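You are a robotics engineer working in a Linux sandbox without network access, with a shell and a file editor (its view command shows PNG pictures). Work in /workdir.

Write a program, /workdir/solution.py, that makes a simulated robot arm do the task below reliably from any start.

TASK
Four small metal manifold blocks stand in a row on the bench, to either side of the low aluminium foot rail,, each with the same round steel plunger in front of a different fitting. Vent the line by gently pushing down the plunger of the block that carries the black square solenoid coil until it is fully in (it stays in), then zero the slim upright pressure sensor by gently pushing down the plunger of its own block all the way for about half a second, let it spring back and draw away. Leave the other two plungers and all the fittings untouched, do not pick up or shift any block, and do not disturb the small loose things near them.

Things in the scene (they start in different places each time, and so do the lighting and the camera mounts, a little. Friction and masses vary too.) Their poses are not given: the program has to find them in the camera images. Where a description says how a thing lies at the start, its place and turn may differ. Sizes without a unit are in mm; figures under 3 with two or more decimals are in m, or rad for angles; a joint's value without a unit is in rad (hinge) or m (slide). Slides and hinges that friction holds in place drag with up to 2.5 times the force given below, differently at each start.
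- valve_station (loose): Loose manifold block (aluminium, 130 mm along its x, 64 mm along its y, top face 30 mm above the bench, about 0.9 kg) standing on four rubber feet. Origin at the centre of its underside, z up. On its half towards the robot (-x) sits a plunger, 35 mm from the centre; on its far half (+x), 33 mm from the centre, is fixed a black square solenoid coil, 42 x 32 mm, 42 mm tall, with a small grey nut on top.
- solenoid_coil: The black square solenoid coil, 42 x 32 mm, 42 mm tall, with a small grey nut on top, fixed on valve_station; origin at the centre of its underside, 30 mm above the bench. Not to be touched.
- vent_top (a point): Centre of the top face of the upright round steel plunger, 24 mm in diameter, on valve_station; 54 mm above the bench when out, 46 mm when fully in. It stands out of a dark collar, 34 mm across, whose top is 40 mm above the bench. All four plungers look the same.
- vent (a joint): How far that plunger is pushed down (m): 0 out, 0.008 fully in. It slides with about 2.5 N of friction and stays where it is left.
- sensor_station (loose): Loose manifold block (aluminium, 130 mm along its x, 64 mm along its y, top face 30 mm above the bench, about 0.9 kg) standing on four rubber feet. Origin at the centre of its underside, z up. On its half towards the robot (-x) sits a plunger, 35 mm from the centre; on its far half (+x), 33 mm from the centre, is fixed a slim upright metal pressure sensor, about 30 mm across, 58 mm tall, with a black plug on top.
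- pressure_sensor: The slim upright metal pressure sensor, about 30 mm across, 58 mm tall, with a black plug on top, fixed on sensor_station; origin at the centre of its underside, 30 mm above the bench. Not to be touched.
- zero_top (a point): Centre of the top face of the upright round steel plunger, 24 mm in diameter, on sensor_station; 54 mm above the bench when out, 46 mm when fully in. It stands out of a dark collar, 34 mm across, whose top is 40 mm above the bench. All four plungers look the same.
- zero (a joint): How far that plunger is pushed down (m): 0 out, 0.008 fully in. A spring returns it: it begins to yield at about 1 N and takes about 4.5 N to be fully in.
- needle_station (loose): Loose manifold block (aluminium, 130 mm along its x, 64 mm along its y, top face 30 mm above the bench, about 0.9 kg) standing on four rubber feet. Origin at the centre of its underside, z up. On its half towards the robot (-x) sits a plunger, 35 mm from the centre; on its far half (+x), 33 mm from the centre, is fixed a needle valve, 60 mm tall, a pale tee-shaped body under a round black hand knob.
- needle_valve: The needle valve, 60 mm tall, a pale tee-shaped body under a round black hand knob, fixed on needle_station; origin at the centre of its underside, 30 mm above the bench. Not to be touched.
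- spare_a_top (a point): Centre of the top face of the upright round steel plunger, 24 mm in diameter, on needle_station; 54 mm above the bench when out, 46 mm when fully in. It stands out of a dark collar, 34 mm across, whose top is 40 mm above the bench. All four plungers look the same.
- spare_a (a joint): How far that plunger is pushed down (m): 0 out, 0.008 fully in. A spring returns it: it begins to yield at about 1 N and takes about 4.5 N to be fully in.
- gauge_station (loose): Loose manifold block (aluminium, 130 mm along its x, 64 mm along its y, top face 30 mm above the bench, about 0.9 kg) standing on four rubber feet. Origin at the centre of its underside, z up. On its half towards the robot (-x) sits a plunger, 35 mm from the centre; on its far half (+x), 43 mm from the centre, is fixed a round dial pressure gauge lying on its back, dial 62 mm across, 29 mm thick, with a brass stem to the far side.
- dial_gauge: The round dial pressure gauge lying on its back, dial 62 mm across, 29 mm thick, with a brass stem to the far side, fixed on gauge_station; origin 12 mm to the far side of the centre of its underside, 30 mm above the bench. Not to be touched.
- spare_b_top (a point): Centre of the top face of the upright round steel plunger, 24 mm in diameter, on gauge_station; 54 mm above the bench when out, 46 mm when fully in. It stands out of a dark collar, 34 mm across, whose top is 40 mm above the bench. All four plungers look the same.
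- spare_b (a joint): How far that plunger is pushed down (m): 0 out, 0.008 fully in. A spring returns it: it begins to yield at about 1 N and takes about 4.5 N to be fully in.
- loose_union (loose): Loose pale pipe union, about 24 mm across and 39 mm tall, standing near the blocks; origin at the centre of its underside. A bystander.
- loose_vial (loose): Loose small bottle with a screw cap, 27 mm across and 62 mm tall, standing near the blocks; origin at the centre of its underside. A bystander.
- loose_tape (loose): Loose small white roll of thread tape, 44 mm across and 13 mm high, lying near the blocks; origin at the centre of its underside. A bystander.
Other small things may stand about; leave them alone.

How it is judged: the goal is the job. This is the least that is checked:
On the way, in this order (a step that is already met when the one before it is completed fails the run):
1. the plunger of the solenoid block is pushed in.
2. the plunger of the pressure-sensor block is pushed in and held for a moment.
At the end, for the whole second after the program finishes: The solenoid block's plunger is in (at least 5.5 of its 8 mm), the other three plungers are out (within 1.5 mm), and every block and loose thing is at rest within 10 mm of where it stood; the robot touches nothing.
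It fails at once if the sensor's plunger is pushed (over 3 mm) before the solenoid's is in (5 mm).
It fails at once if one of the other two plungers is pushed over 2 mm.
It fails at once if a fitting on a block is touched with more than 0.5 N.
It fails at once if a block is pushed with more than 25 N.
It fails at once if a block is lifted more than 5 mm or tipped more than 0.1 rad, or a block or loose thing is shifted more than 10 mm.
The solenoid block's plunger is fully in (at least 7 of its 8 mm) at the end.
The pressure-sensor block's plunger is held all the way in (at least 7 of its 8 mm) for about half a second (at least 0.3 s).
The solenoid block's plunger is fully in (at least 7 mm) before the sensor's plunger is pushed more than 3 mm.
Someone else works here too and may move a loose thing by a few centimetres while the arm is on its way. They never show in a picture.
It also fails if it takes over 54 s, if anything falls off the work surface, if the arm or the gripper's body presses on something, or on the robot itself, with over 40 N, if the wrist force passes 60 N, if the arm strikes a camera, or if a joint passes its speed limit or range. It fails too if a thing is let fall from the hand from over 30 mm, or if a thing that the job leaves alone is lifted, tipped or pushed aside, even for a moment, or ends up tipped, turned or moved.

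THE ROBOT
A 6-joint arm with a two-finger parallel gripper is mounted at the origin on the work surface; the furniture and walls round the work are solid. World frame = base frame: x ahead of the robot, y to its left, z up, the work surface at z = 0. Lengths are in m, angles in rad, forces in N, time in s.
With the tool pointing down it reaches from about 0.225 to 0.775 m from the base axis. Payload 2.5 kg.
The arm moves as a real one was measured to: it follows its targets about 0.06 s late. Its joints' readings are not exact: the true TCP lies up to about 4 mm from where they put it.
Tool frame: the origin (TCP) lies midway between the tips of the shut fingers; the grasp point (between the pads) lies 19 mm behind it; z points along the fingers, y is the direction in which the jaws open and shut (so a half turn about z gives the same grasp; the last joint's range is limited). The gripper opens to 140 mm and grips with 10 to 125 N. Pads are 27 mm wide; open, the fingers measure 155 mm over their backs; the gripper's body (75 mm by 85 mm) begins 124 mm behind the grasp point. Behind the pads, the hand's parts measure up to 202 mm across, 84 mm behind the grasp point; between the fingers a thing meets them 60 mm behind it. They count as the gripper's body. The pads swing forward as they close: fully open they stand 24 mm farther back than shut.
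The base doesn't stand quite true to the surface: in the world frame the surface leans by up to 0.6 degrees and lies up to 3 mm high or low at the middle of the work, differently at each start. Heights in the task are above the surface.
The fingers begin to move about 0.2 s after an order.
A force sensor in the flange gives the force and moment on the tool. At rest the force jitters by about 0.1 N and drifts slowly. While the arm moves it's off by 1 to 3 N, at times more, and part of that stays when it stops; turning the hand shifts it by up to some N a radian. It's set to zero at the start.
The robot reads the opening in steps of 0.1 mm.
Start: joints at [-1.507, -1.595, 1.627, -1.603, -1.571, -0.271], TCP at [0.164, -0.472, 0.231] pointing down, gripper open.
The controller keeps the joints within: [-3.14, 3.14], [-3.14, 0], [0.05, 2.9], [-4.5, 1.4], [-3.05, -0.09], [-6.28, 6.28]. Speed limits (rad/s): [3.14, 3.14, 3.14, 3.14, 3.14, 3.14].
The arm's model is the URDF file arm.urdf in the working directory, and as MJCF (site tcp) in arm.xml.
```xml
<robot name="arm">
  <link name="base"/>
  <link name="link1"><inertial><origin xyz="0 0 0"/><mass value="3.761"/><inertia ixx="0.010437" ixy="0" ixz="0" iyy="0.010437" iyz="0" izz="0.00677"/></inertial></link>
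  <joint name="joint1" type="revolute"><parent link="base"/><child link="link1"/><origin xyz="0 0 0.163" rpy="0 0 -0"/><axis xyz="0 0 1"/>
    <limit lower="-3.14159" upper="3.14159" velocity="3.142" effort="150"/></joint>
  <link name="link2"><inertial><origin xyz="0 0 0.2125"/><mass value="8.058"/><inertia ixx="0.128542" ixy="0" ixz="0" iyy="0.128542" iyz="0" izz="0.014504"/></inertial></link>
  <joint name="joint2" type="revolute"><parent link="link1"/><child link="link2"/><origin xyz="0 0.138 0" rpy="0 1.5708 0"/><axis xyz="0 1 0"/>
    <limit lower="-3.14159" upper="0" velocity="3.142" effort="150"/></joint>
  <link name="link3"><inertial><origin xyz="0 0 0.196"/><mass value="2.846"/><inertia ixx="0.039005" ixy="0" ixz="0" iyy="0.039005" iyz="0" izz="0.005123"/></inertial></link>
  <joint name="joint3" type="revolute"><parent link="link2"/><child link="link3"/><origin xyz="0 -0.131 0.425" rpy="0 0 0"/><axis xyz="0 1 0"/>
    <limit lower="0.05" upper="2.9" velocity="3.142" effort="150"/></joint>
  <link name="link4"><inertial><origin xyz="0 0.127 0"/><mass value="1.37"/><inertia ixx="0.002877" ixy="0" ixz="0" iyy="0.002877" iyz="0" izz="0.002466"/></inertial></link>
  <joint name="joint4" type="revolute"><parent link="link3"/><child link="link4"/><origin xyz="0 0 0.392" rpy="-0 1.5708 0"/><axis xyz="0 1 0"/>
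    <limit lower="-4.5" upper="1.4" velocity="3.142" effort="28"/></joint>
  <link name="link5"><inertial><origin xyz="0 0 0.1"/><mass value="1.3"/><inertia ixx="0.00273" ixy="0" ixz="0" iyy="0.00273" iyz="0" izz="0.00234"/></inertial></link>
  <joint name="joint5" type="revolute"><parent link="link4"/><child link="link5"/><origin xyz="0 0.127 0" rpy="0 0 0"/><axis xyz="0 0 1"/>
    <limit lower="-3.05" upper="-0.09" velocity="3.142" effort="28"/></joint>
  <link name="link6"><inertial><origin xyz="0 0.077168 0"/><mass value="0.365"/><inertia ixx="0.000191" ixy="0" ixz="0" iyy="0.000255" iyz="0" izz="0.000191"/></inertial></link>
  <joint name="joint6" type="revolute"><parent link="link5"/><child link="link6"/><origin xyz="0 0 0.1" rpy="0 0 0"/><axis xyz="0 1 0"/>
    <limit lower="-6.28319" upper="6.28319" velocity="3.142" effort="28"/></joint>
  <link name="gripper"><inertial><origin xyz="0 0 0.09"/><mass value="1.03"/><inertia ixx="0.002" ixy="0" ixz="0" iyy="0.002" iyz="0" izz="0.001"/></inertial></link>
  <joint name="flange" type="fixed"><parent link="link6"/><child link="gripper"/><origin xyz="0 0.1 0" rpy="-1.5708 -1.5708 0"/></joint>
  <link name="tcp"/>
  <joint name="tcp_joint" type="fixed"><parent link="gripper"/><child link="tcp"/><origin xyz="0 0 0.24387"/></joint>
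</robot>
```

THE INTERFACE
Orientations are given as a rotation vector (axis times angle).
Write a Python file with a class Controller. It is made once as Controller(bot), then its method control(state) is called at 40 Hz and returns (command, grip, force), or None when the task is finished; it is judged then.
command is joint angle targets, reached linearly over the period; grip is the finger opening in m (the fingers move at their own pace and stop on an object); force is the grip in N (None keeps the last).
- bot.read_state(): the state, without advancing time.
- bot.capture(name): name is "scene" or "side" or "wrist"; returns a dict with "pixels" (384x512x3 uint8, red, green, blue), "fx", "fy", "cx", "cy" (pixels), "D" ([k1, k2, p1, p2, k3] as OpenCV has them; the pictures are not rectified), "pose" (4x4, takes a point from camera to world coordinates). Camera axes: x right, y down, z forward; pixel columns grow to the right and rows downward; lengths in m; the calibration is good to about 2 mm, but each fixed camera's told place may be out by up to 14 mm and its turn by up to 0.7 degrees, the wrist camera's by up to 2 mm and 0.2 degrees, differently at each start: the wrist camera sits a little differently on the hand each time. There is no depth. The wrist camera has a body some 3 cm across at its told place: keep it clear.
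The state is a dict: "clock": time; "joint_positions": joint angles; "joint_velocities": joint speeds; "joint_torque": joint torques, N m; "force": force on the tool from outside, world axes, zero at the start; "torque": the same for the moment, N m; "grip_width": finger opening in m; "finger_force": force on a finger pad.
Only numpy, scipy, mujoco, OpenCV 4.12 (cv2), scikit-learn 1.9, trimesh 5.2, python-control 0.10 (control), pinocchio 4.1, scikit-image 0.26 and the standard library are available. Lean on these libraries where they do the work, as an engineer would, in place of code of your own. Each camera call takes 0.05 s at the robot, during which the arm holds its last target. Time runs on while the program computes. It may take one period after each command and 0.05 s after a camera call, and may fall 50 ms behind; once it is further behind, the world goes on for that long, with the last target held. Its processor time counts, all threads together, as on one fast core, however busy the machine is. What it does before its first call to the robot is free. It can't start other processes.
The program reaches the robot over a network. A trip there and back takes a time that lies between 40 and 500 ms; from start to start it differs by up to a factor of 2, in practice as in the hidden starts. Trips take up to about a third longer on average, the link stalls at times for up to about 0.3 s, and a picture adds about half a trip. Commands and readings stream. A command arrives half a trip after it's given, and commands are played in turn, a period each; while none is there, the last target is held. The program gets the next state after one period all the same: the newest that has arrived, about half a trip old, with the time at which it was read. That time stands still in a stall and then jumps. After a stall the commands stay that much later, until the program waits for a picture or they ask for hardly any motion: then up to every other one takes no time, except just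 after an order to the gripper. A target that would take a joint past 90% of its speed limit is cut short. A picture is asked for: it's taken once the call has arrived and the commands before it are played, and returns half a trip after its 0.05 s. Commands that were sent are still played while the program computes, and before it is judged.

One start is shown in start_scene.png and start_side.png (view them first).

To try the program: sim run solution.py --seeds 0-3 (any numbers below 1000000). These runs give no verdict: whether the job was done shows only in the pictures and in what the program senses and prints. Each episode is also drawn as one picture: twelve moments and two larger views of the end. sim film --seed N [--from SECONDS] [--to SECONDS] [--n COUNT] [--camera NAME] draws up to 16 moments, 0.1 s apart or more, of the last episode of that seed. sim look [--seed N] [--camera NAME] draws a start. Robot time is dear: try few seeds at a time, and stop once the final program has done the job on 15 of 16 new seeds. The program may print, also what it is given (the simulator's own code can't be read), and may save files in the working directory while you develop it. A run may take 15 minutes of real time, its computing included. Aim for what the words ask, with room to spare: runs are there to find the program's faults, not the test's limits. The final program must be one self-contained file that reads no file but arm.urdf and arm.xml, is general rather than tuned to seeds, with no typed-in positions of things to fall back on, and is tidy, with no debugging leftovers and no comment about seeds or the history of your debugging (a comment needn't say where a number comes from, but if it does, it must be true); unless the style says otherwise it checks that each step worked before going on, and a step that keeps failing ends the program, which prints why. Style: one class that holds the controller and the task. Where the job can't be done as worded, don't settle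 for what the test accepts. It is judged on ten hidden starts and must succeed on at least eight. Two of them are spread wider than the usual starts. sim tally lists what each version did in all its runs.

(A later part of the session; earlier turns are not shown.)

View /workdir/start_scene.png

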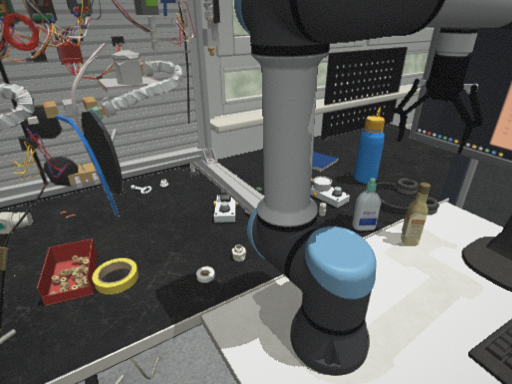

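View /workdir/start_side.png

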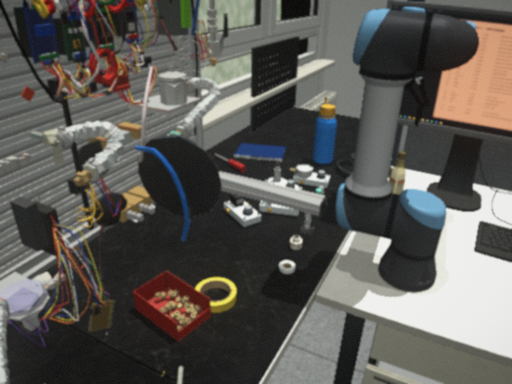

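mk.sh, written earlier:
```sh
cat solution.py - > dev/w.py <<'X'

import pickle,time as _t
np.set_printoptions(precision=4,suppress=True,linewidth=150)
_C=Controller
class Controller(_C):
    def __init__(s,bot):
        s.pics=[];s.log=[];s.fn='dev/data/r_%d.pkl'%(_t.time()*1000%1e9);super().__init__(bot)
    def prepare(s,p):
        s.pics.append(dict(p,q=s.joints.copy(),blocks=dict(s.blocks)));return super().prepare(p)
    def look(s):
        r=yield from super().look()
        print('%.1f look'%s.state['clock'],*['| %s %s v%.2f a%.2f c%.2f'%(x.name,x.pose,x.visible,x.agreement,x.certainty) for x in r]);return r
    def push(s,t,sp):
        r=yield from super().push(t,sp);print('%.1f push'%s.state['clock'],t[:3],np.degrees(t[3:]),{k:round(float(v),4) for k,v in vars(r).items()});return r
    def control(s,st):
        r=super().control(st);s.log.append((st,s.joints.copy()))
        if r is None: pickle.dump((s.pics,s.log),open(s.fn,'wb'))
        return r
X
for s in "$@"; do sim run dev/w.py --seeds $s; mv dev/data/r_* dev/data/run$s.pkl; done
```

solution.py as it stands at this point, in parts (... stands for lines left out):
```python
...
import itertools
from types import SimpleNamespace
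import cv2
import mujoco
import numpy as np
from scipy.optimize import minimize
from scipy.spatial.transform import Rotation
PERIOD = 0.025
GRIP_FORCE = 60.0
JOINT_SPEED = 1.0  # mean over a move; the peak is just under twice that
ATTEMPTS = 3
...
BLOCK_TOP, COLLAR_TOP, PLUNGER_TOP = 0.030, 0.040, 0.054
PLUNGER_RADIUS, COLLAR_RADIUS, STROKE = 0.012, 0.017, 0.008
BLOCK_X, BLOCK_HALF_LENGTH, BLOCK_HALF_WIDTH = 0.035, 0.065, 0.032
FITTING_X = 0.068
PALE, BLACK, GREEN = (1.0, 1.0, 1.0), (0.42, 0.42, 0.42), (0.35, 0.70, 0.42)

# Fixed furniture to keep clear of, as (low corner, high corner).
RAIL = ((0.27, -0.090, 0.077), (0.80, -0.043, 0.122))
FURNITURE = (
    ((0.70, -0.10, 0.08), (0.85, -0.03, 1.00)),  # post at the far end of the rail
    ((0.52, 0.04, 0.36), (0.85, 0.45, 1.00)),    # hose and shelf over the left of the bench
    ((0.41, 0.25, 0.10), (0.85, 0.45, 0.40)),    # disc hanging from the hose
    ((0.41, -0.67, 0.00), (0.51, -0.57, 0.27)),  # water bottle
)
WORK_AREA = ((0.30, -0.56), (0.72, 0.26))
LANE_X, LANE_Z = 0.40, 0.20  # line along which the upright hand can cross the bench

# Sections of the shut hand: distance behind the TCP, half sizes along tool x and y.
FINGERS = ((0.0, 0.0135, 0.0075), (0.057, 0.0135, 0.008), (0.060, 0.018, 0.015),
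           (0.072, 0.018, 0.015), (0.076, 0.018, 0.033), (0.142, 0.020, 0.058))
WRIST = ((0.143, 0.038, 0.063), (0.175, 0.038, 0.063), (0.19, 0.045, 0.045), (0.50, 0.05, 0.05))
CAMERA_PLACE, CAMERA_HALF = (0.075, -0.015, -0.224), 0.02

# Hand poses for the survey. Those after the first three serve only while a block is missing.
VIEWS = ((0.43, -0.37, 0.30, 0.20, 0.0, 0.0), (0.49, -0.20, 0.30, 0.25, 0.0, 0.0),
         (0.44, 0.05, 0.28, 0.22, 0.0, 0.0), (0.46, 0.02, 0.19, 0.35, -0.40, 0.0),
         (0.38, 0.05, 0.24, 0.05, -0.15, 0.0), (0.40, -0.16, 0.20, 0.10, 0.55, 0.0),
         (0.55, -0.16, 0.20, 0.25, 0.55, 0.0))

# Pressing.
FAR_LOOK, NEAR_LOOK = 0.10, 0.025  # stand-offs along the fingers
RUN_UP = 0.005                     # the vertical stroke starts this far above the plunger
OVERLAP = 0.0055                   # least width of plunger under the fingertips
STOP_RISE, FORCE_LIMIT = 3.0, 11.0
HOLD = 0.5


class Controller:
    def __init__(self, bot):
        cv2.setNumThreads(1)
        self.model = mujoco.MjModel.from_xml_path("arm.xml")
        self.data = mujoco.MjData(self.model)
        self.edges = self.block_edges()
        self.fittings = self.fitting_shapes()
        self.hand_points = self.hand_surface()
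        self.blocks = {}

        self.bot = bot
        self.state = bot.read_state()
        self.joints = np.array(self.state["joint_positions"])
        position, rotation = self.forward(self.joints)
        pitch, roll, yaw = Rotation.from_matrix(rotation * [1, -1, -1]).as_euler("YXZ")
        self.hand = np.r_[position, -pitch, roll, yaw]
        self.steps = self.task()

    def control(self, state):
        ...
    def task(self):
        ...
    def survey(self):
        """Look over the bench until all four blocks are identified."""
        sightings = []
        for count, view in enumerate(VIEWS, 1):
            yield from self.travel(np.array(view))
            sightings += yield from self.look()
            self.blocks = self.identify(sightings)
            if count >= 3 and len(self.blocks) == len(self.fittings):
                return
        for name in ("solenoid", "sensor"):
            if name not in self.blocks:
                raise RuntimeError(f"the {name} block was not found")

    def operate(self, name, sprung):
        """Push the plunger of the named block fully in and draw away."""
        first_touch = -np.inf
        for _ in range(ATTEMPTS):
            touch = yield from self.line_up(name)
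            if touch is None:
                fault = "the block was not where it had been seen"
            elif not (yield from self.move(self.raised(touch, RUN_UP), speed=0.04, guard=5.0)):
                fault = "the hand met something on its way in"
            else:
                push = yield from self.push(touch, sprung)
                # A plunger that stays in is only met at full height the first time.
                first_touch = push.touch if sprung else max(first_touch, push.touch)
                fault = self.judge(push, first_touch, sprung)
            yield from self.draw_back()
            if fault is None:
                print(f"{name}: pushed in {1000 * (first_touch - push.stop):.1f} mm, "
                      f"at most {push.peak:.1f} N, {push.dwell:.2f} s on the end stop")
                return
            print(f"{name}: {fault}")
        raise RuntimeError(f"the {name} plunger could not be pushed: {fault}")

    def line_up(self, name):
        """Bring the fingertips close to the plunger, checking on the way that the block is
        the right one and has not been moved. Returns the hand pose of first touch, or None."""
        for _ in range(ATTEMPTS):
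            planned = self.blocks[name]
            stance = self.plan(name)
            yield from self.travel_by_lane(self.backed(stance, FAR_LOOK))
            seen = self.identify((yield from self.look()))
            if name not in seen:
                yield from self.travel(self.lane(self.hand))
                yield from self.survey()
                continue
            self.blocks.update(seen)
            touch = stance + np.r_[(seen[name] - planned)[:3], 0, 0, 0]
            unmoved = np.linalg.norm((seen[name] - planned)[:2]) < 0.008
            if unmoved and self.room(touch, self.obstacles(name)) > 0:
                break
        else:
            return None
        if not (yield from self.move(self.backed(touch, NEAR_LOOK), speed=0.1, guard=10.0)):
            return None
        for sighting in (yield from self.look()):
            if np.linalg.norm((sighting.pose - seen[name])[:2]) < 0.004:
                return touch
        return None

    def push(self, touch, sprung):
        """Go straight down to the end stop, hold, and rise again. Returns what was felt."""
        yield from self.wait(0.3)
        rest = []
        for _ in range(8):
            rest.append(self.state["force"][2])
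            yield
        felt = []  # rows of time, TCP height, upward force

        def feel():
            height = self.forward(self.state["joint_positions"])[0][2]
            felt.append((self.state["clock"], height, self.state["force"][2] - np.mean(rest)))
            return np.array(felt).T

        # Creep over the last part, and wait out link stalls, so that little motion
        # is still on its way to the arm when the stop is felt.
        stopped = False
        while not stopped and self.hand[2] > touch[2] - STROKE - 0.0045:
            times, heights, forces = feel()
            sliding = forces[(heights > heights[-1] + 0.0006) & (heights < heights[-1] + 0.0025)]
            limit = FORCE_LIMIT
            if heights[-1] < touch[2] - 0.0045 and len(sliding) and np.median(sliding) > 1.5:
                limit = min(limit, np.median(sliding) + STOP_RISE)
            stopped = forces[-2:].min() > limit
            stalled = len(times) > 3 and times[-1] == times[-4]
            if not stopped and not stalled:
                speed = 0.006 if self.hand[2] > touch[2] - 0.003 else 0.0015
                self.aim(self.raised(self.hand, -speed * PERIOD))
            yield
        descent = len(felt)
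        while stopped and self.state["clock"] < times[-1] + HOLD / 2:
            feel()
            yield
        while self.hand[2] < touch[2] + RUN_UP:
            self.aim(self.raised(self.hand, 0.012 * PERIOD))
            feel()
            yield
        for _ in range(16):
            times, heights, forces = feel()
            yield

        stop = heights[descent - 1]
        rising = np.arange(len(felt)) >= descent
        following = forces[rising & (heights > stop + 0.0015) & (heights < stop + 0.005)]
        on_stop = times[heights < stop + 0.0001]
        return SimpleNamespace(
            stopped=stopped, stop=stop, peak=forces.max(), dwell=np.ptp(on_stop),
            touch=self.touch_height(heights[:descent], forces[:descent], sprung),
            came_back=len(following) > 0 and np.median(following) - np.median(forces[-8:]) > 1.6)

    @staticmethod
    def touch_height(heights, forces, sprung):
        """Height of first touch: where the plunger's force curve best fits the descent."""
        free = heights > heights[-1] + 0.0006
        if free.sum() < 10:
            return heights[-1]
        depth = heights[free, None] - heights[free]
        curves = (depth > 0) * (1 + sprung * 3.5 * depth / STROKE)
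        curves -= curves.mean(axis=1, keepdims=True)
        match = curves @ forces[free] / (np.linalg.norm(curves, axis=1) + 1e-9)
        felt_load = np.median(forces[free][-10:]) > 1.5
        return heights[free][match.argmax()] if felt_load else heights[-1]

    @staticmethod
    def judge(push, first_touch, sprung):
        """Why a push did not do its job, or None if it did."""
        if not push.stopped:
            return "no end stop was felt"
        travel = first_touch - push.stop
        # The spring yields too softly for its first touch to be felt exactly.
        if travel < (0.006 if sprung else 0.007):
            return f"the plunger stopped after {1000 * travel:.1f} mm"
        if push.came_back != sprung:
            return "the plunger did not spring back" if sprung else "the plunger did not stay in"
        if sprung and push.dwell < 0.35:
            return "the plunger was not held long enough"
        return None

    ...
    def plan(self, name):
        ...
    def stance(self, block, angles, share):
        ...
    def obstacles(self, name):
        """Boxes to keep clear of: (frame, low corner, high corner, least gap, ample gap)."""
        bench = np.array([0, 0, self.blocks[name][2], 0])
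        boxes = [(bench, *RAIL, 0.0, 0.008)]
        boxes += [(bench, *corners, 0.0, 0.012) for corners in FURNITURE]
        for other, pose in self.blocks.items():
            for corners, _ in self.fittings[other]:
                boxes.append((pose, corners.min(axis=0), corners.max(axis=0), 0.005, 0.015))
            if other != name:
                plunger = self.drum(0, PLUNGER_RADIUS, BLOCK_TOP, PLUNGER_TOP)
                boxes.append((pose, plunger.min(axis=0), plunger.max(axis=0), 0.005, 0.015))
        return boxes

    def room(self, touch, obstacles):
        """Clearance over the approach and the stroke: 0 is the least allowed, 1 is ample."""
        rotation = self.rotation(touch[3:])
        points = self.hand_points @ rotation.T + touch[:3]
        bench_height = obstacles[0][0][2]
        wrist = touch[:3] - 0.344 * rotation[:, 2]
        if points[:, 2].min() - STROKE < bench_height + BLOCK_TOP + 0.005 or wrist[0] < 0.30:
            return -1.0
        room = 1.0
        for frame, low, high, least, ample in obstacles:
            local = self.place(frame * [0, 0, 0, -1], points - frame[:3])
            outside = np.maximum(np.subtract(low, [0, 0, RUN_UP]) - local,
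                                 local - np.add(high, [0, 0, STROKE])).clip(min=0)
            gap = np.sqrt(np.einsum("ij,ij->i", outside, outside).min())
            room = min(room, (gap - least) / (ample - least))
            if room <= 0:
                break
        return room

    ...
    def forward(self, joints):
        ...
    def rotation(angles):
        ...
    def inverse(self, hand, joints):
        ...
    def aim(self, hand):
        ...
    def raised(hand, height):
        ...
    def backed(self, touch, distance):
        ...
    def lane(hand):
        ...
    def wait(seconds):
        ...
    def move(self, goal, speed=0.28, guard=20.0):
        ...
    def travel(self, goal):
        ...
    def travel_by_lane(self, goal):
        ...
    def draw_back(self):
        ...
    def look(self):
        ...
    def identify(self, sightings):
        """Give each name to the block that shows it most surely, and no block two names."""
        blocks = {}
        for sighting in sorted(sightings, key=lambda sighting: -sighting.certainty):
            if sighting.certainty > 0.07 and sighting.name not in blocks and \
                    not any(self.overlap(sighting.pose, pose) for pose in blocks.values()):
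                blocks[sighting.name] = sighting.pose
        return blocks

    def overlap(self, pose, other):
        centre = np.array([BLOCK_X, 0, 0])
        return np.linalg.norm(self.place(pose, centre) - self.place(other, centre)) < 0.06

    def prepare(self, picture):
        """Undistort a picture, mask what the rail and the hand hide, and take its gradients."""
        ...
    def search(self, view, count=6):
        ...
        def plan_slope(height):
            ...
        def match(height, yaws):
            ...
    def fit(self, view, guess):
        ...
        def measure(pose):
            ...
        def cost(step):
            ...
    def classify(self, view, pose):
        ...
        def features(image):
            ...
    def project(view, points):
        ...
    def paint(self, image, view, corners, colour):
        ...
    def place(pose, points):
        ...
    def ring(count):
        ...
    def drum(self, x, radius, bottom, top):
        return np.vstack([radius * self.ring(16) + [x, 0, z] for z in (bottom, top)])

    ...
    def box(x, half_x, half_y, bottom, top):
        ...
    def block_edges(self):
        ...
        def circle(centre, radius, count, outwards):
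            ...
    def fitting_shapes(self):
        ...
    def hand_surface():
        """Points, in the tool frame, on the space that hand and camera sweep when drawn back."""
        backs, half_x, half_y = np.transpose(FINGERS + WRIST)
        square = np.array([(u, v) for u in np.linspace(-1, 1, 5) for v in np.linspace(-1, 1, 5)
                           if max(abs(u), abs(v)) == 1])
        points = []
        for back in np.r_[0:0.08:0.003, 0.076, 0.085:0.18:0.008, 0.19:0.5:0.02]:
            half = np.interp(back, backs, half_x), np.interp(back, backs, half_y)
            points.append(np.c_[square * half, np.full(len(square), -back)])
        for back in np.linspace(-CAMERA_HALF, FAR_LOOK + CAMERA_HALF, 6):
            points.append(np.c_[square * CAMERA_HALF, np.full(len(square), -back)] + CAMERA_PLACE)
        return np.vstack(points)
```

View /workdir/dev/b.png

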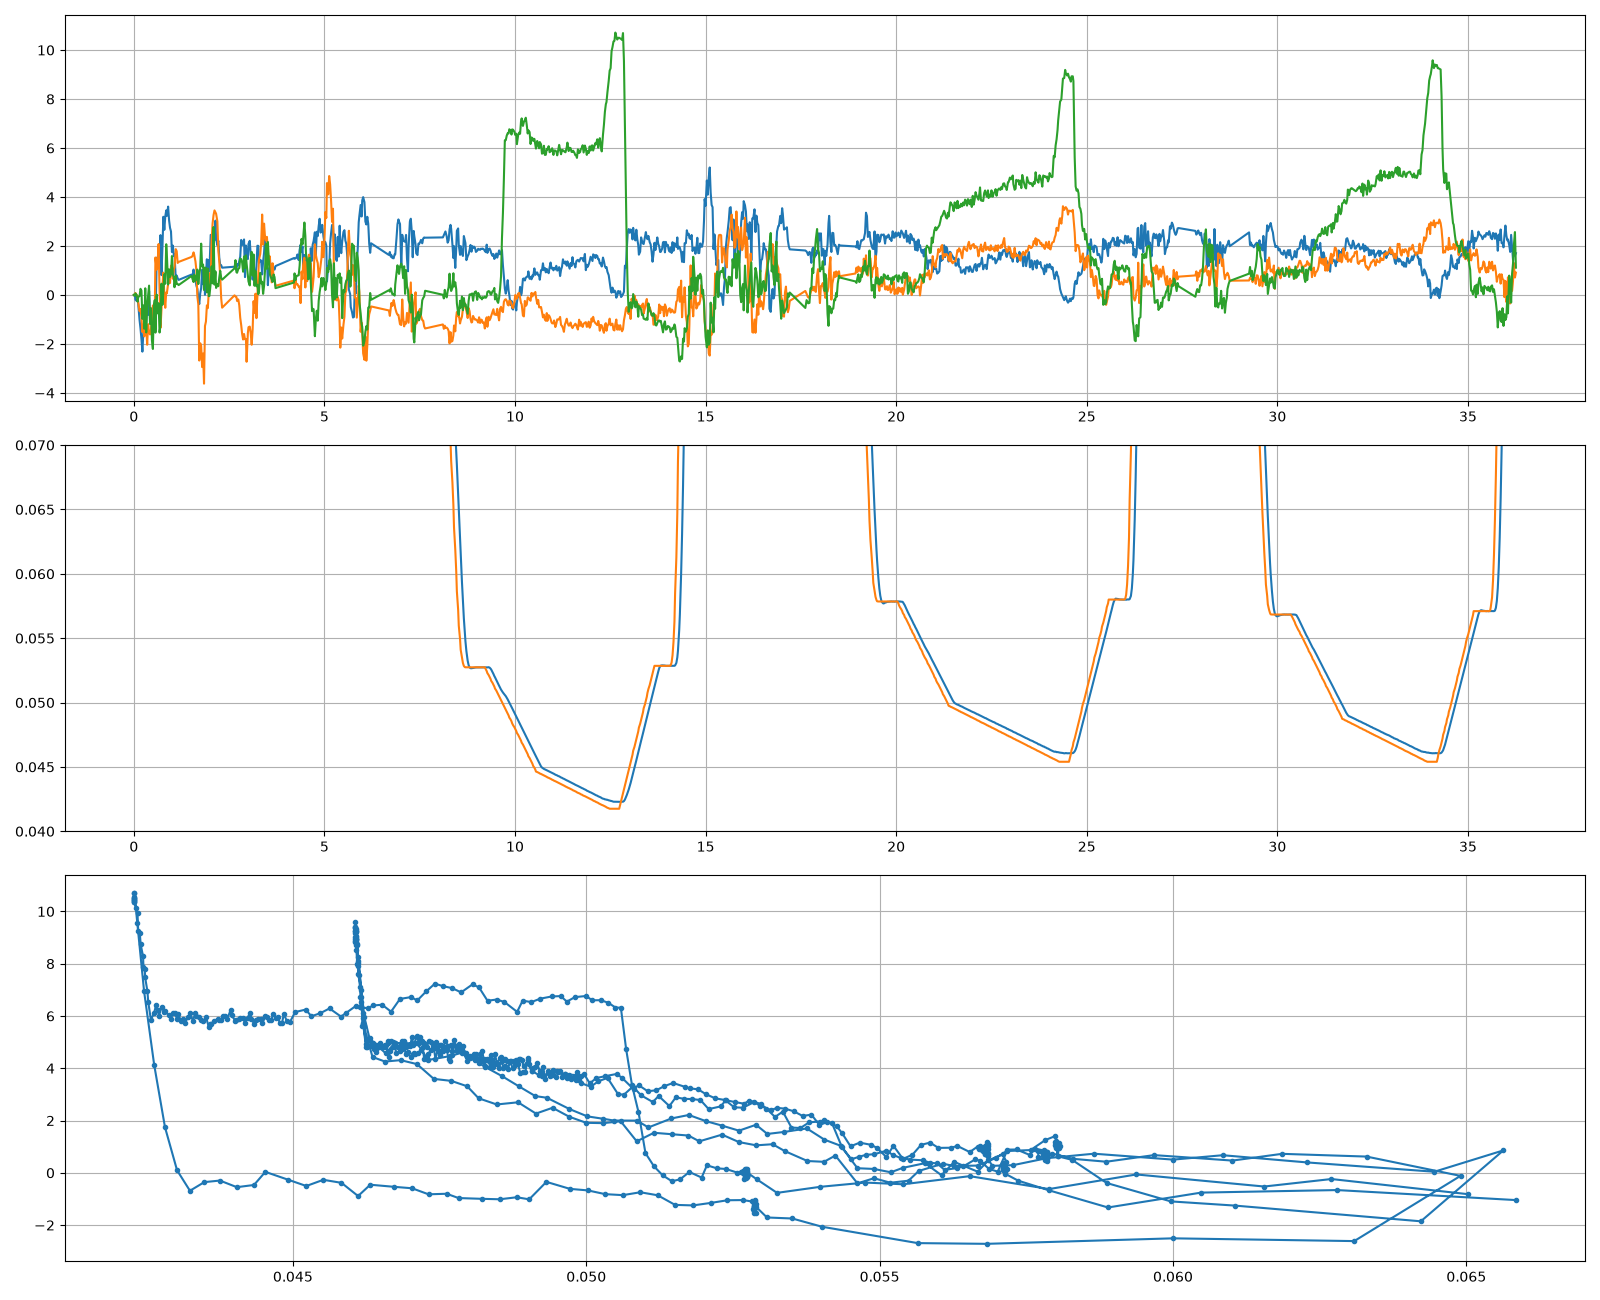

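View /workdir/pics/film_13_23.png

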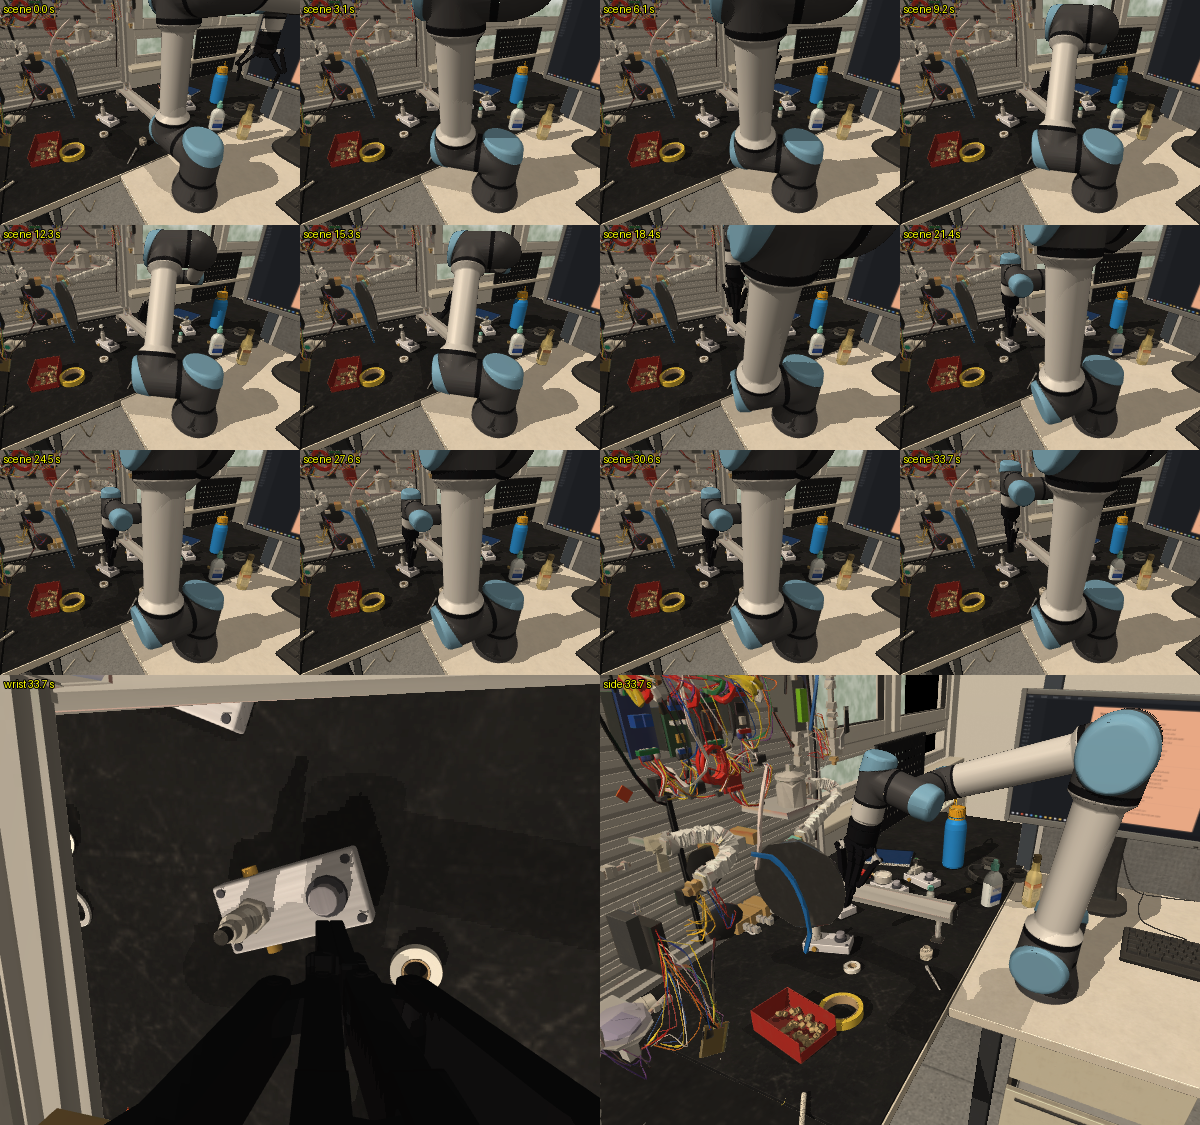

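```bash
cd /workdir; python - <<'E'
s=open('solution.py').read()
def rep(a,b):
    global s
    assert s.count(a)==1,a
    s=s.replace(a,b)
a=s.index('    def operate(');b=s.index('    @staticmethod\n    def touch_height')
s=s[:a]+'''    def operate(self, name, sprung):
        """Push the plunger of the named block fully in and draw away."""
        top = -np.inf  # TCP height at which the plunger was first felt
        for _ in range(ATTEMPTS):
            touch = yield from self.line_up(name)
            if touch is None:
                fault = "the hand could not be lined up with the block"
            else:
                push = yield from self.push(touch, top, sprung)
                # A plunger that stays in is met at full height only the first time.
                top = push.top if sprung else max(top, push.top)
                fault = self.judge(push, top, sprung)
            yield from self.draw_back()
            if fault is None:
                print(f"{name}: pushed in {1000 * (top - push.stop):.1f} mm, "
                      f"at most {push.peak:.1f} N, {push.dwell:.2f} s on the end stop")
                return
            print(f"{name}: {fault}")
        raise RuntimeError(f"the {name} plunger could not be pushed: {fault}")

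    def line_up(self, name):
        """Bring the fingertips just above the plunger, checking on the way that the block is
        the right one and has not been moved. Returns the hand pose of first touch, or None."""
        for _ in range(ATTEMPTS):
            planned, stance = self.blocks[name], self.plan(name)
            yield from self.travel_by_lane(self.backed(stance, FAR_LOOK))
            sightings = yield from self.look()
            for sighting in sightings:
                # A block that stands where it stood keeps its name if its fitting is hidden.
                if self.distance(sighting.pose, planned) < 0.008 and sighting.certainty < SURE:
                    sighting.name, sighting.certainty = name, SURE
            seen = self.identify(sightings)
            if name not in seen:
                yield from self.travel(self.lane(self.hand))
                yield from self.survey()
                continue
            self.blocks.update(seen)
            touch = stance + np.r_[(seen[name] - planned)[:3], 0, 0, 0]
            if self.distance(seen[name], planned) < 0.008 and self.room(touch, self.obstacles(name)) > 0:
                break
        else:
            return None
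        if not (yield from self.move(self.backed(touch, NEAR_LOOK), speed=0.1, guard=10.0)):
            return None
        sightings = yield from self.look()
        if not any(self.distance(sighting.pose, seen[name]) < 0.005 for sighting in sightings):
            return None
        if not (yield from self.move(self.above(touch, FEEL_FROM), speed=0.04, guard=5.0)):
            return None
        return touch

    def push(self, touch, top, sprung):
        """Go down to the end stop, hold, and rise again. Returns what was felt."""
        yield from self.wait(0.3)
        rest = []
        for _ in range(8):
            rest.append(self.state["force"][2])
            yield
        felt = []  # rows of time, TCP height, upward force

        def feel():
            height = self.forward(self.state["joint_positions"])[0][2]
            felt.append((self.state["clock"], height, self.state["force"][2] - np.mean(rest)))
            return np.array(felt).T

        # Creep over the last part, and wait out link stalls, so that little motion
        # is still on its way to the arm when the stop is felt.
        top, lift, stopped = max(top, touch[2]), FEEL_FROM, False
        while not stopped and lift > -STROKE - 0.005:
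            times, heights, forces = feel()
            if forces[-3:].min() > CONTACT:
                top = max(top, heights[-1])
            sliding = forces[(heights > heights[-1] + 0.0006) & (heights < heights[-1] + 0.0025)]
            limit = FORCE_LIMIT
            if heights[-1] < top - 0.0045 and len(sliding) and np.median(sliding) > CONTACT:
                limit = min(limit, np.median(sliding) + STOP_RISE)
            stopped = forces[-2:].min() > limit
            stalled = len(times) > 3 and times[-1] == times[-4]
            if not stopped and not stalled:
                lift -= PERIOD * (0.007 if self.hand[2] > top - 0.0035 else 0.0015)
                self.aim(self.above(touch, lift))
            yield
        descent = len(felt)
        # The rest of the hold passes while the force builds up and the news travels.
        while stopped and self.state["clock"] < times[-1] + HOLD / 2:
            feel()
            yield
        for lift in np.arange(lift, FEEL_FROM, 0.012 * PERIOD):
            self.aim(self.above(touch, lift))
            times, heights, forces = feel()
            yield

        stop = heights[descent - 1]
        rising = np.arange(len(felt)) >= descent
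        following = forces[rising & (heights > stop + 0.001) & (heights < stop + 0.0025)]
        return SimpleNamespace(
            stopped=stopped, stop=stop, peak=forces.max(),
            top=self.touch_height(heights[:descent], forces[:descent], sprung),
            dwell=np.ptp(times[heights < stop + 0.0001]),
            came_back=np.median(following) > CONTACT if len(following) else None)

'''+s[b:]
rep("felt_load = np.median(forces[free][-10:]) > 1.5","felt_load = np.median(forces[free][-10:]) > CONTACT")
rep("def judge(push, first_touch, sprung):","def judge(push, top, sprung):")
rep("travel = first_touch - push.stop","travel = top - push.stop")
rep('''        if push.came_back != sprung:
''','''        if push.came_back is None:
            return "the release was lost in a link stall"
        if push.came_back != sprung:
''')
rep('''RUN_UP = 0.005                     # the vertical stroke starts this far above the plunger
''','''FEEL_FROM = 0.010                  # height above the plunger from which the hand feels its way
RUN_UP = 0.004                     # height from which it goes straight down
''')
rep("STOP_RISE, FORCE_LIMIT = 3.0, 11.0","CONTACT, STOP_RISE, FORCE_LIMIT = 1.6, 3.0, 11.0")
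rep('''
# Pressing.''','''SURE = 0.1  # least lead of the best matching fitting over the next

# Pressing.''')
rep("sighting.certainty > 0.07","sighting.certainty >= SURE")
rep('''    @staticmethod
    def lane(hand):''','''    def above(self, touch, height):
        """The pose on the way in and out that lies a height above the first touch."""
        if height <= RUN_UP:
            return self.raised(touch, height)
        return self.backed(touch, (height - RUN_UP) / -self.rotation(touch[3:])[2, 2])

    @staticmethod
    def lane(hand):''')
rep('''    def overlap(self''','''    @staticmethod
    def distance(pose, other):
        return np.linalg.norm((pose - other)[:2])

    def overlap(self''')
rep("bench = np.array([0, 0, self.blocks[name][2], 0])","bench = np.array([0, 0, self.bench_height, 0])")
rep("        bench_height = obstacles[0][0][2]\n","")
rep("        if points[:, 2].min() - STROKE < bench_height + BLOCK_TOP + 0.005 or wrist[0] < 0.30:\n","        dip = touch[2] - points[:, 2].min()\n        if dip > 0.009 or wrist[0] < 0.30:  # too near the block's top, or too near the base\n")
rep("        self.blocks = {}\n","        self.blocks = {}\n        self.bench_height = 0.0\n")
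rep('''len(self.fittings):
                return
        for name in ("solenoid", "sensor"):
            if name not in self.blocks:
                raise RuntimeError(f"the {name} block was not found")
''','''len(self.fittings):
                break
        for name in ("solenoid", "sensor"):
            if name not in self.blocks:
                raise RuntimeError(f"the {name} block was not found")
        self.bench_height = np.median([sighting.pose[2] for sighting in sightings])
''')
rep('''    ((0.41, 0.25, 0.10), (0.85, 0.45, 0.40)),    # disc hanging from the hose
''','''    ((0.44, 0.25, 0.10), (0.85, 0.45, 0.40)),    # disc hanging from the hose
    ((0.41, 0.25, 0.21), (0.44, 0.45, 0.35)),    # its near edge
''')
rep('''            points.append(np.c_[square * half, np.full(len(square), -back)])
''','''            section = square if back < 0.19 else Controller.ring(16)[:, :2]
            points.append(np.c_[section * half, np.full(16, -back)])
''')
rep("    @staticmethod\n    def hand_surface():","    def hand_surface(self):")
rep("Controller.ring(16)","self.ring(16)")
rep("np.full(len(square), -back)] + CAMERA","np.full(16, -back)] + CAMERA")
open('solution.py','w').write(s)
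E
sed -i 's/def push(s,t,sp)/def push(s,t,tp,sp)/; s/push(t,sp)/push(t,tp,sp)/' dev/mk.sh
OMP_NUM_THREADS=1 python dev/mc.py
```

```text
NOWAY (51, 'solenoid', array([ 0.446, -0.068,  0.   , -0.351]))
NOWAY (75, 'sensor', array([ 0.638, -0.062,  0.   ,  0.426]))
NOWAY (122, 'solenoid', array([ 0.442, -0.062,  0.   ,  0.007]))
NOWAY (167, 'sensor', array([ 0.429, -0.067,  0.   , -0.152]))
NOWAY (171, 'sensor', array([ 0.458, -0.062,  0.   ,  0.061]))
NOWAY (207, 'sensor', array([ 0.534, -0.064,  0.   , -0.025]))
NOWAY (280, 'solenoid', array([ 0.583, -0.059,  0.   , -0.091]))
(25, 'sensor', array([ 0.43 , -0.06 ,  0.   , -0.351])) [ 10. -40.   0.] room 0.11 [np.float64(9.944941541728536e-05), 0, 138]
(27, 'solenoid', array([ 0.479, -0.074,  0.   , -0.287])) [ 0. 45.  0.] room 0.41 [np.float64(0.0031003013284556587), 0, 108]
(57, 'solenoid', array([ 0.615, -0.056,  0.   ,  0.311])) [ 30. -25.  90.] room 0.03 [np.float64(0.00025230932962527763), 0, 159]
(58, 'sensor', array([ 0.442, -0.058,  0.   , -0.446])) [  5. -35.  90.] room 0.26 [np.float64(0.001783091103207938), 0, 216]
(60, 'solenoid', array([ 0.638, -0.055,  0.   ,  0.063])) [ 30. -25.  90.] room 0.15 [np.float64(0.0008778226496079786), 0, 162]
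(60, 'sensor', array([ 0.471, -0.054,  0.   , -0.552])) [  5. -30.  90.] room 0.47 [np.float64(0.003738754257193202), 0, 108]
(64, 'sensor', array([ 0.47 , -0.055,  0.   , -0.515])) [  5. -30.  90.] room 0.35 [np.float64(0.002481941253909923), 0, 123]
(79, 'sensor', array([ 0.527, -0.057,  0.   ,  0.037])) [ 15. -30.  90.] room 0.14 [np.float64(0.0007644357810357474), 0, 123]
(81, 'solenoid', array([ 0.564, -0.073,  0.   , -0.363])) [ 0. 45.  0.] room 0.24 [np.float64(0.0018912745493767232), 0, 108]
(91, 'solenoid', array([ 0.463, -0.06 ,  0.   ,  0.502])) [  0. -30.  90.] room 0.03 [np.float64(0.0), 0, 132]
(96, 'solenoid', array([ 0.488, -0.07 ,  0.   ,  0.612])) [ 0. 45.  0.] room 0.11 [np.float64(0.00048726446981227356), 0, 99]
(119, 'solenoid', array([ 0.426, -0.074,  0.   , -0.59 ])) [ 0. 45.  0.] room 0.38 [np.float64(0.0028971784136591788), 0, 105]
(129, 'sensor', array([ 0.613, -0.07 ,  0.   ,  0.363])) [ 0. 45.  0.] room 0.11 [np.float64(0.00048726446981227356), 0, 159]
(147, 'solenoid', array([ 0.528, -0.07 ,  0.   , -0.269])) [ 0. 45.  0.] room 0.11 [np.float64(0.00048726446981227356), 0, 102]
(228, 'solenoid', array([ 0.461, -0.075,  0.   , -0.226])) [ 0. 45.  0.] room 0.46 [np.float64(0.003675166738987773), 0, 105]
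(238, 'sensor', array([ 0.538, -0.058,  0.   ,  0.198])) [ 15. -30.  90.] room 0.10 [np.float64(0.0001025077476712738), 0, 126]
(261, 'solenoid', array([ 0.435, -0.074,  0.   ,  0.33 ])) [ 0. 45.  0.] room 0.40 [np.float64(0.0028889505972095253), 0, 99]
(262, 'solenoid', array([ 0.589, -0.052,  0.   , -0.565])) [ 25. -25.  90.] room 0.45 [np.float64(0.003570336644647544), 0, 147]
(299, 'sensor', array([ 0.577, -0.069,  0.   ,  0.386])) [ 0. 45.  0.] room 0.00 [np.float64(0.0), 0, 174]
600 593 [-1.086 -1.92   0.768 -3.194 -2.287 -1.945] [ 0.295 -0.814  2.395 -1.084 -0.99   1.63 ] 1.9037199454978992 0.2273097038269043 6.4
[-1.059 -1.547  1.446 -1.569 -1.397 -1.05 ] 1.05 room 1.0
[-0.76  -1.707  1.628 -1.675 -1.4   -0.744] 1.7 room 1.0
[-0.236 -1.92   1.838 -1.703 -1.52  -0.231] 2.625 room 0.31808585422089863
[ 0.056 -1.83   2.137 -2.205 -1.989  0.058] 3.225 room 0.30515296184649876
[-0.091 -1.905  1.883 -1.612 -1.716 -0.092] 3.875 room 0.5493858072545427
[-1.012 -1.557  1.695 -1.27  -1.214 -1.12 ] 5.15 room 0.9648649199120133
[-0.849 -1.361  1.529 -1.441 -1.043 -1.001] 5.75 room 0.9492159019324142
1.7083471301697983
```

```bash
cd /workdir; bash dev/mk.sh 100 101 102 103 104 | grep -v -e drawn -e '^1 run'
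```

```text
seed 100: ran (32.22 s, 1.94 s of it while the program computed)
  peaks (forces smoothed over 0.04 s; joint_speed as a share of its limit): {'wrist_N': 11.14, 'joint_speed': 0.59}
  printed:
    1.6 look | needle [ 0.4689 -0.2779 -0.0007 -0.1269] v1.00 a0.85 c0.51 | sensor [ 0.5924 -0.1769 -0.0009  0.3547] v1.00 a0.65 c0.31 | gauge [ 0.5284 -0.0932 -0.0004  0.2751] v0.78 a0.63 c0.55
    2.9 look | sensor [ 0.5912 -0.1753 -0.0002  0.3509] v1.00 a0.85 c0.35 | solenoid [ 0.4712  0.1086  0.0002 -0.4635] v1.00 a0.67 c0.48 | needle [ 0.4678 -0.2756 -0.0002 -0.1412] v0.58 a0.82 c0.55 | gauge [ 0.5273 -0.0916 -0.0007  0.2813] v0.52 a0.82 c0.21
    4.4 look | solenoid [ 0.4691  0.1101 -0.0003 -0.4633] v1.00 a0.85 c0.56 | sensor [ 0.5893 -0.1739  0.0007  0.3487] v0.84 a0.63 c0.25 | None [ 0.4657 -0.2749  0.0003 -0.1307] v0.33 a0.79 c0.00
    7.9 look | solenoid [ 0.4702  0.1132  0.0003 -0.4609] v0.82 a0.84 c0.52 | None [ 0.5245 -0.0821 -0.0005  0.2178] v0.22 a0.77 c0.00
    9.3 look | solenoid [ 0.4699  0.1129  0.0012 -0.4615] v0.74 a0.78 c0.36
    17.2 push [0.4702 0.1132 0.0549] [  5.   0. -90.] {'stopped': 1.0, 'stop': 0.0474, 'peak': 10.6946, 'top': 0.0555, 'dwell': 0.5584, 'came_back': 0.0}
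    solenoid: pushed in 8.2 mm, at most 10.7 N, 0.56 s on the end stop
    22.1 look | sensor [ 0.5915 -0.1737 -0.0022  0.351 ] v0.94 a0.85 c0.26 | solenoid [ 0.4708  0.1105 -0.0012 -0.4588] v0.51 a0.71 c0.21 | needle [ 0.4676 -0.2751  0.001  -0.1281] v0.28 a0.79 c0.20 | gauge [ 0.5274 -0.0906 -0.0026  0.2941] v0.26 a0.83 c0.11
    23.5 look | sensor [ 0.5914 -0.1738 -0.0009  0.3535] v0.71 a0.86 c0.28 | None [ 0.468  -0.2734  0.0016 -0.1459] v0.22 a0.84 c0.00
    30.2 push [ 0.5915 -0.1737  0.0518] [0. 0. 0.] {'stopped': 1.0, 'stop': 0.0465, 'peak': 9.4736, 'top': 0.0545, 'dwell': 0.5417, 'came_back': 1.0}
    sensor: pushed in 8.0 mm, at most 9.5 N, 0.54 s on the end stop
    Done: line vented, sensor zeroed.
seed 101: ran (34.88 s, 1.96 s of it while the program computed)
  peaks (forces smoothed over 0.04 s; joint_speed as a share of its limit): {'wrist_N': 10.87, 'joint_speed': 0.59}
  printed:
    1.6 look | needle [ 0.4722 -0.2697  0.0001 -0.2881] v1.00 a0.85 c0.52 | gauge [ 0.5491 -0.4148  0.0023  0.3812] v1.00 a0.76 c0.76 | sensor [ 0.4667 -0.1537 -0.0009  0.0172] v1.00 a0.74 c0.33
    2.9 look | gauge [ 0.5491 -0.4145  0.0003  0.3802] v1.00 a0.65 c0.98 | sensor [ 0.4663 -0.1524 -0.      0.0166] v0.66 a0.87 c0.33 | needle [ 0.472  -0.2672  0.0015 -0.3059] v0.60 a0.85 c0.50
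    4.6 look | solenoid [ 0.5087 -0.0215  0.0001 -0.4187] v0.78 a0.85 c0.19 | sensor [ 0.4656 -0.1505  0.0004 -0.0055] v0.72 a0.68 c0.29 | None [ 0.4705 -0.2661 -0.0011 -0.3178] v0.33 a0.80 c0.00
    8.1 look | solenoid [ 0.5115 -0.0221  0.0029 -0.4167] v0.77 a0.75 c0.21
    9.4 look | solenoid [ 0.5116 -0.0219  0.0028 -0.4199] v0.67 a0.81 c0.19
    20.4 push [ 0.5115 -0.0221  0.0589] [10. -5. 90.] {'stopped': 1.0, 'stop': 0.0472, 'peak': 10.9659, 'top': 0.0555, 'dwell': 0.525, 'came_back': 0.0}
    solenoid: pushed in 8.3 mm, at most 11.0 N, 0.53 s on the end stop
    24.1 look | sensor [ 0.4665 -0.1518 -0.0015  0.0084] v0.89 a0.81 c0.37 | needle [ 0.4723 -0.2673  0.0013 -0.306 ] v1.00 a0.70 c0.40 | None [ 0.5098 -0.0226 -0.0008 -0.4255] v0.26 a0.65 c0.00
    25.5 look | sensor [ 0.4666 -0.1517 -0.0023  0.0083] v0.72 a0.86 c0.39 | needle [ 0.4722 -0.2675  0.0008 -0.3023] v0.93 a0.60 c0.15
    32.9 push [ 0.4665 -0.1518  0.0525] [0. 0. 0.] {'stopped': 1.0, 'stop': 0.0456, 'peak': 9.1302, 'top': 0.0537, 'dwell': 0.525, 'came_back': 1.0}
    sensor: pushed in 8.0 mm, at most 9.1 N, 0.52 s on the end stop
    Done: line vented, sensor zeroed.
seed 102: ran (30.47 s, 2.08 s of it while the program computed)
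  peaks (forces smoothed over 0.04 s; joint_speed as a share of its limit): {'wrist_N': 11.95, 'joint_speed': 0.47}
  printed:
    1.7 look | needle [ 0.4557 -0.3856 -0.0027  0.2463] v0.94 a0.86 c0.47 | solenoid [ 0.5515 -0.2258 -0.0029 -0.2649] v1.00 a0.75 c0.54 | sensor [ 0.6283 -0.1029 -0.0006  0.0232] v0.75 a0.62 c0.04
    2.9 look | solenoid [ 0.5509 -0.2238 -0.0002 -0.2695] v1.00 a0.84 c0.55 | needle [ 0.4552 -0.3845 -0.0034  0.2489] v0.86 a0.70 c0.44 | sensor [ 0.6281 -0.1006 -0.0017  0.0267] v0.66 a0.77 c0.21
    4.5 look | solenoid [ 0.5495 -0.2213  0.0003 -0.2698] v0.90 a0.61 c0.29 | gauge [ 0.4271 -0.0343 -0.0029 -0.187 ] v0.49 a0.90 c0.50
    7.4 look | solenoid [ 0.5518 -0.2233 -0.0037 -0.269 ] v0.89 a0.85 c0.61 | sensor [ 0.6284 -0.0991 -0.0058  0.0302] v0.63 a0.74 c0.20 | needle [ 0.4549 -0.3849 -0.0055  0.2489] v0.39 a0.71 c0.50
    8.8 look | solenoid [ 0.5515 -0.2229 -0.0045 -0.2685] v0.72 a0.86 c0.60 | sensor [ 0.6283 -0.0988 -0.0051  0.0175] v0.74 a0.69 c0.04 | needle [ 0.4548 -0.3818 -0.0023  0.2343] v0.31 a0.74 c0.31
    16.4 push [ 0.5518 -0.2233  0.0503] [0. 0. 0.] {'stopped': 1.0, 'stop': 0.0452, 'peak': 11.503, 'top': 0.0535, 'dwell': 0.6, 'came_back': 0.0}
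    solenoid: pushed in 8.3 mm, at most 11.5 N, 0.60 s on the end stop
    19.7 look | sensor [ 0.6274 -0.0983 -0.0024  0.0279] v0.72 a0.73 c0.21 | solenoid [ 0.5507 -0.2212 -0.0027 -0.2699] v0.35 a0.85 c0.58
    21.1 look | sensor [ 0.6276 -0.0978 -0.0057  0.0371] v0.48 a0.83 c0.21
    28.4 push [ 0.6274 -0.0983  0.0547] [ 0. 25.  0.] {'stopped': 1.0, 'stop': 0.048, 'peak': 9.6522, 'top': 0.0565, 'dwell': 0.525, 'came_back': 1.0}
    sensor: pushed in 8.5 mm, at most 9.7 N, 0.52 s on the end stop
    Done: line vented, sensor zeroed.
seed 103: ran (30.07 s, 2.39 s of it while the program computed)
  peaks (forces smoothed over 0.04 s; joint_speed as a share of its limit): {'wrist_N': 10.91, 'joint_speed': 0.43}
  printed:
    1.7 look | solenoid [ 0.4755 -0.4708 -0.0002  0.0952] v1.00 a0.80 c0.56 | sensor [ 0.4458 -0.3779 -0.0028  0.2471] v0.90 a0.87 c0.40 | needle [ 0.5686 -0.1451 -0.0005  0.0161] v1.00 a0.62 c0.40
    3.0 look | needle [ 0.5678 -0.143   0.001   0.0207] v1.00 a0.84 c0.43 | solenoid [ 0.4748 -0.4693 -0.0004  0.0861] v1.00 a0.69 c0.44 | sensor [ 0.445  -0.3764 -0.0013  0.2424] v0.72 a0.72 c0.37 | gauge [ 0.5142  0.1645 -0.0018 -0.3302] v0.60 a0.56 c0.42
    4.6 look | gauge [ 0.511   0.1693 -0.0007 -0.2083] v1.00 a0.76 c0.89 | needle [ 0.566  -0.1414 -0.0001  0.0417] v0.66 a0.51 c0.32
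    8.2 look | solenoid [ 0.4769 -0.4711 -0.0037  0.0955] v0.95 a0.83 c0.63 | sensor [ 0.4468 -0.3774 -0.0035  0.2509] v1.00 a0.74 c0.38
    9.6 look | solenoid [ 0.477  -0.4708 -0.0029  0.0953] v0.70 a0.83 c0.60 | sensor [ 0.4469 -0.3772 -0.0048  0.2605] v0.69 a0.76 c0.35
    17.3 push [ 0.4769 -0.4711  0.0503] [0. 0. 0.] {'stopped': 1.0, 'stop': 0.0451, 'peak': 10.0217, 'top': 0.0534, 'dwell': 0.6, 'came_back': 0.0}
    solenoid: pushed in 8.3 mm, at most 10.0 N, 0.60 s on the end stop
    20.5 look | sensor [ 0.4462 -0.3776 -0.0038  0.2488] v0.92 a0.84 c0.40 | solenoid [ 0.4762 -0.4709 -0.0017  0.092 ] v1.00 a0.73 c0.54 | None [ 0.5696 -0.143  -0.0059  0.0279] v0.41 a0.75 c0.00
    21.9 look | solenoid [ 0.4761 -0.4709 -0.0025  0.0922] v1.00 a0.68 c0.50 | sensor [ 0.4462 -0.3776 -0.0037  0.2476] v0.72 a0.85 c0.40
    28.1 push [ 0.4462 -0.3776  0.0502] [0. 0. 0.] {'stopped': 1.0, 'stop': 0.0449, 'peak': 9.4028, 'top': 0.053, 'dwell': 0.5583, 'came_back': 1.0}
    sensor: pushed in 8.1 mm, at most 9.4 N, 0.56 s on the end stop
    Done: line vented, sensor zeroed.
seed 104: ran (35.53 s, 3.14 s of it while the program computed)
  peaks (forces smoothed over 0.04 s; joint_speed as a share of its limit): {'wrist_N': 13.25, 'joint_speed': 0.53}
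  printed:
    1.7 look | gauge [ 0.4854 -0.2971 -0.0009  0.0341] v1.00 a0.79 c0.66 | solenoid [ 0.4797 -0.1948 -0.0007  0.077 ] v1.00 a0.74 c0.51 | needle [ 0.6379 -0.1033 -0.0011  0.312 ] v0.67 a0.62 c0.05
    3.1 look | gauge [ 0.4848 -0.2953 -0.0021  0.0313] v0.87 a0.72 c0.83 | needle [ 0.6374 -0.1015 -0.0002  0.324 ] v0.66 a0.75 c0.08 | solenoid [ 0.479  -0.1935 -0.0002  0.0759] v0.57 a0.86 c0.59
    4.7 look | solenoid [ 0.4775 -0.1921  0.0005  0.0688] v1.00 a0.66 c0.46 | sensor [ 0.4208 -0.0058 -0.0005 -0.2354] v0.47 a0.86 c0.39
    6.0 look | gauge [ 0.4839 -0.2923  0.0004  0.0349] v1.00 a0.54 c0.77 | solenoid [ 0.4784 -0.1912 -0.      0.0901] v0.78 a0.52 c0.54 | sensor [ 0.4214 -0.0054  0.001  -0.2278] v0.31 a0.82 c0.29
    7.3 look | sensor [ 0.4213 -0.0061  0.0001 -0.2371] v0.97 a0.77 c0.33 | solenoid [ 0.4781 -0.1926  0.0015  0.0764] v1.00 a0.59 c0.46 | solenoid [ 0.4836 -0.2953 -0.0005  0.0303] v0.39 a0.65 c0.01
    9.2 look | solenoid [ 0.4771 -0.1951 -0.0015  0.0788] v1.00 a0.82 c0.51 | None [ 0.4828 -0.2965 -0.0031  0.0368] v0.26 a0.79 c0.00
    10.5 look | needle [ 0.6361 -0.1007 -0.0024  0.324 ] v0.81 a0.70 c0.07 | solenoid [ 0.4776 -0.1928  0.0007  0.0729] v0.31 a0.82 c0.43
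    13.0 look | solenoid [ 0.4792 -0.1931 -0.0016  0.0748] v0.92 a0.82 c0.60 | gauge [ 0.4847 -0.2954 -0.0007  0.0358] v1.00 a0.66 c0.89 | None [ 0.6379 -0.1011 -0.0032  0.3243] v0.43 a0.81 c0.00 | sensor [ 0.4207 -0.0061  0.0001 -0.2671] v0.28 a0.59 c0.02
    14.4 look | solenoid [ 0.479  -0.1928 -0.0014  0.0725] v0.70 a0.84 c0.57 | gauge [ 0.4845 -0.2951 -0.0006  0.0392] v1.00 a0.56 c0.82
    22.1 push [ 0.4792 -0.1931  0.0524] [0. 0. 0.] {'stopped': 1.0, 'stop': 0.0465, 'peak': 11.9508, 'top': 0.0547, 'dwell': 0.6, 'came_back': 0.0}
    solenoid: pushed in 8.3 mm, at most 12.0 N, 0.60 s on the end stop
    25.3 look | sensor [ 0.4213 -0.0062 -0.0007 -0.2353] v0.77 a0.86 c0.40 | solenoid [ 0.478  -0.1922  0.0013  0.0741] v1.00 a0.60 c0.46
    26.7 look | sensor [ 0.4211 -0.0058  0.0003 -0.2405] v0.66 a0.84 c0.39 | solenoid [ 0.4776 -0.1929 -0.0006  0.0652] v0.43 a0.66 c0.11
    33.5 push [ 0.4213 -0.0062  0.0547] [ 5. -5.  0.] {'stopped': 1.0, 'stop': 0.0485, 'peak': 10.7531, 'top': 0.0572, 'dwell': 0.5666, 'came_back': 1.0}
    sensor: pushed in 8.6 mm, at most 10.8 N, 0.57 s on the end stop
    Done: line vented, sensor zeroed.
```

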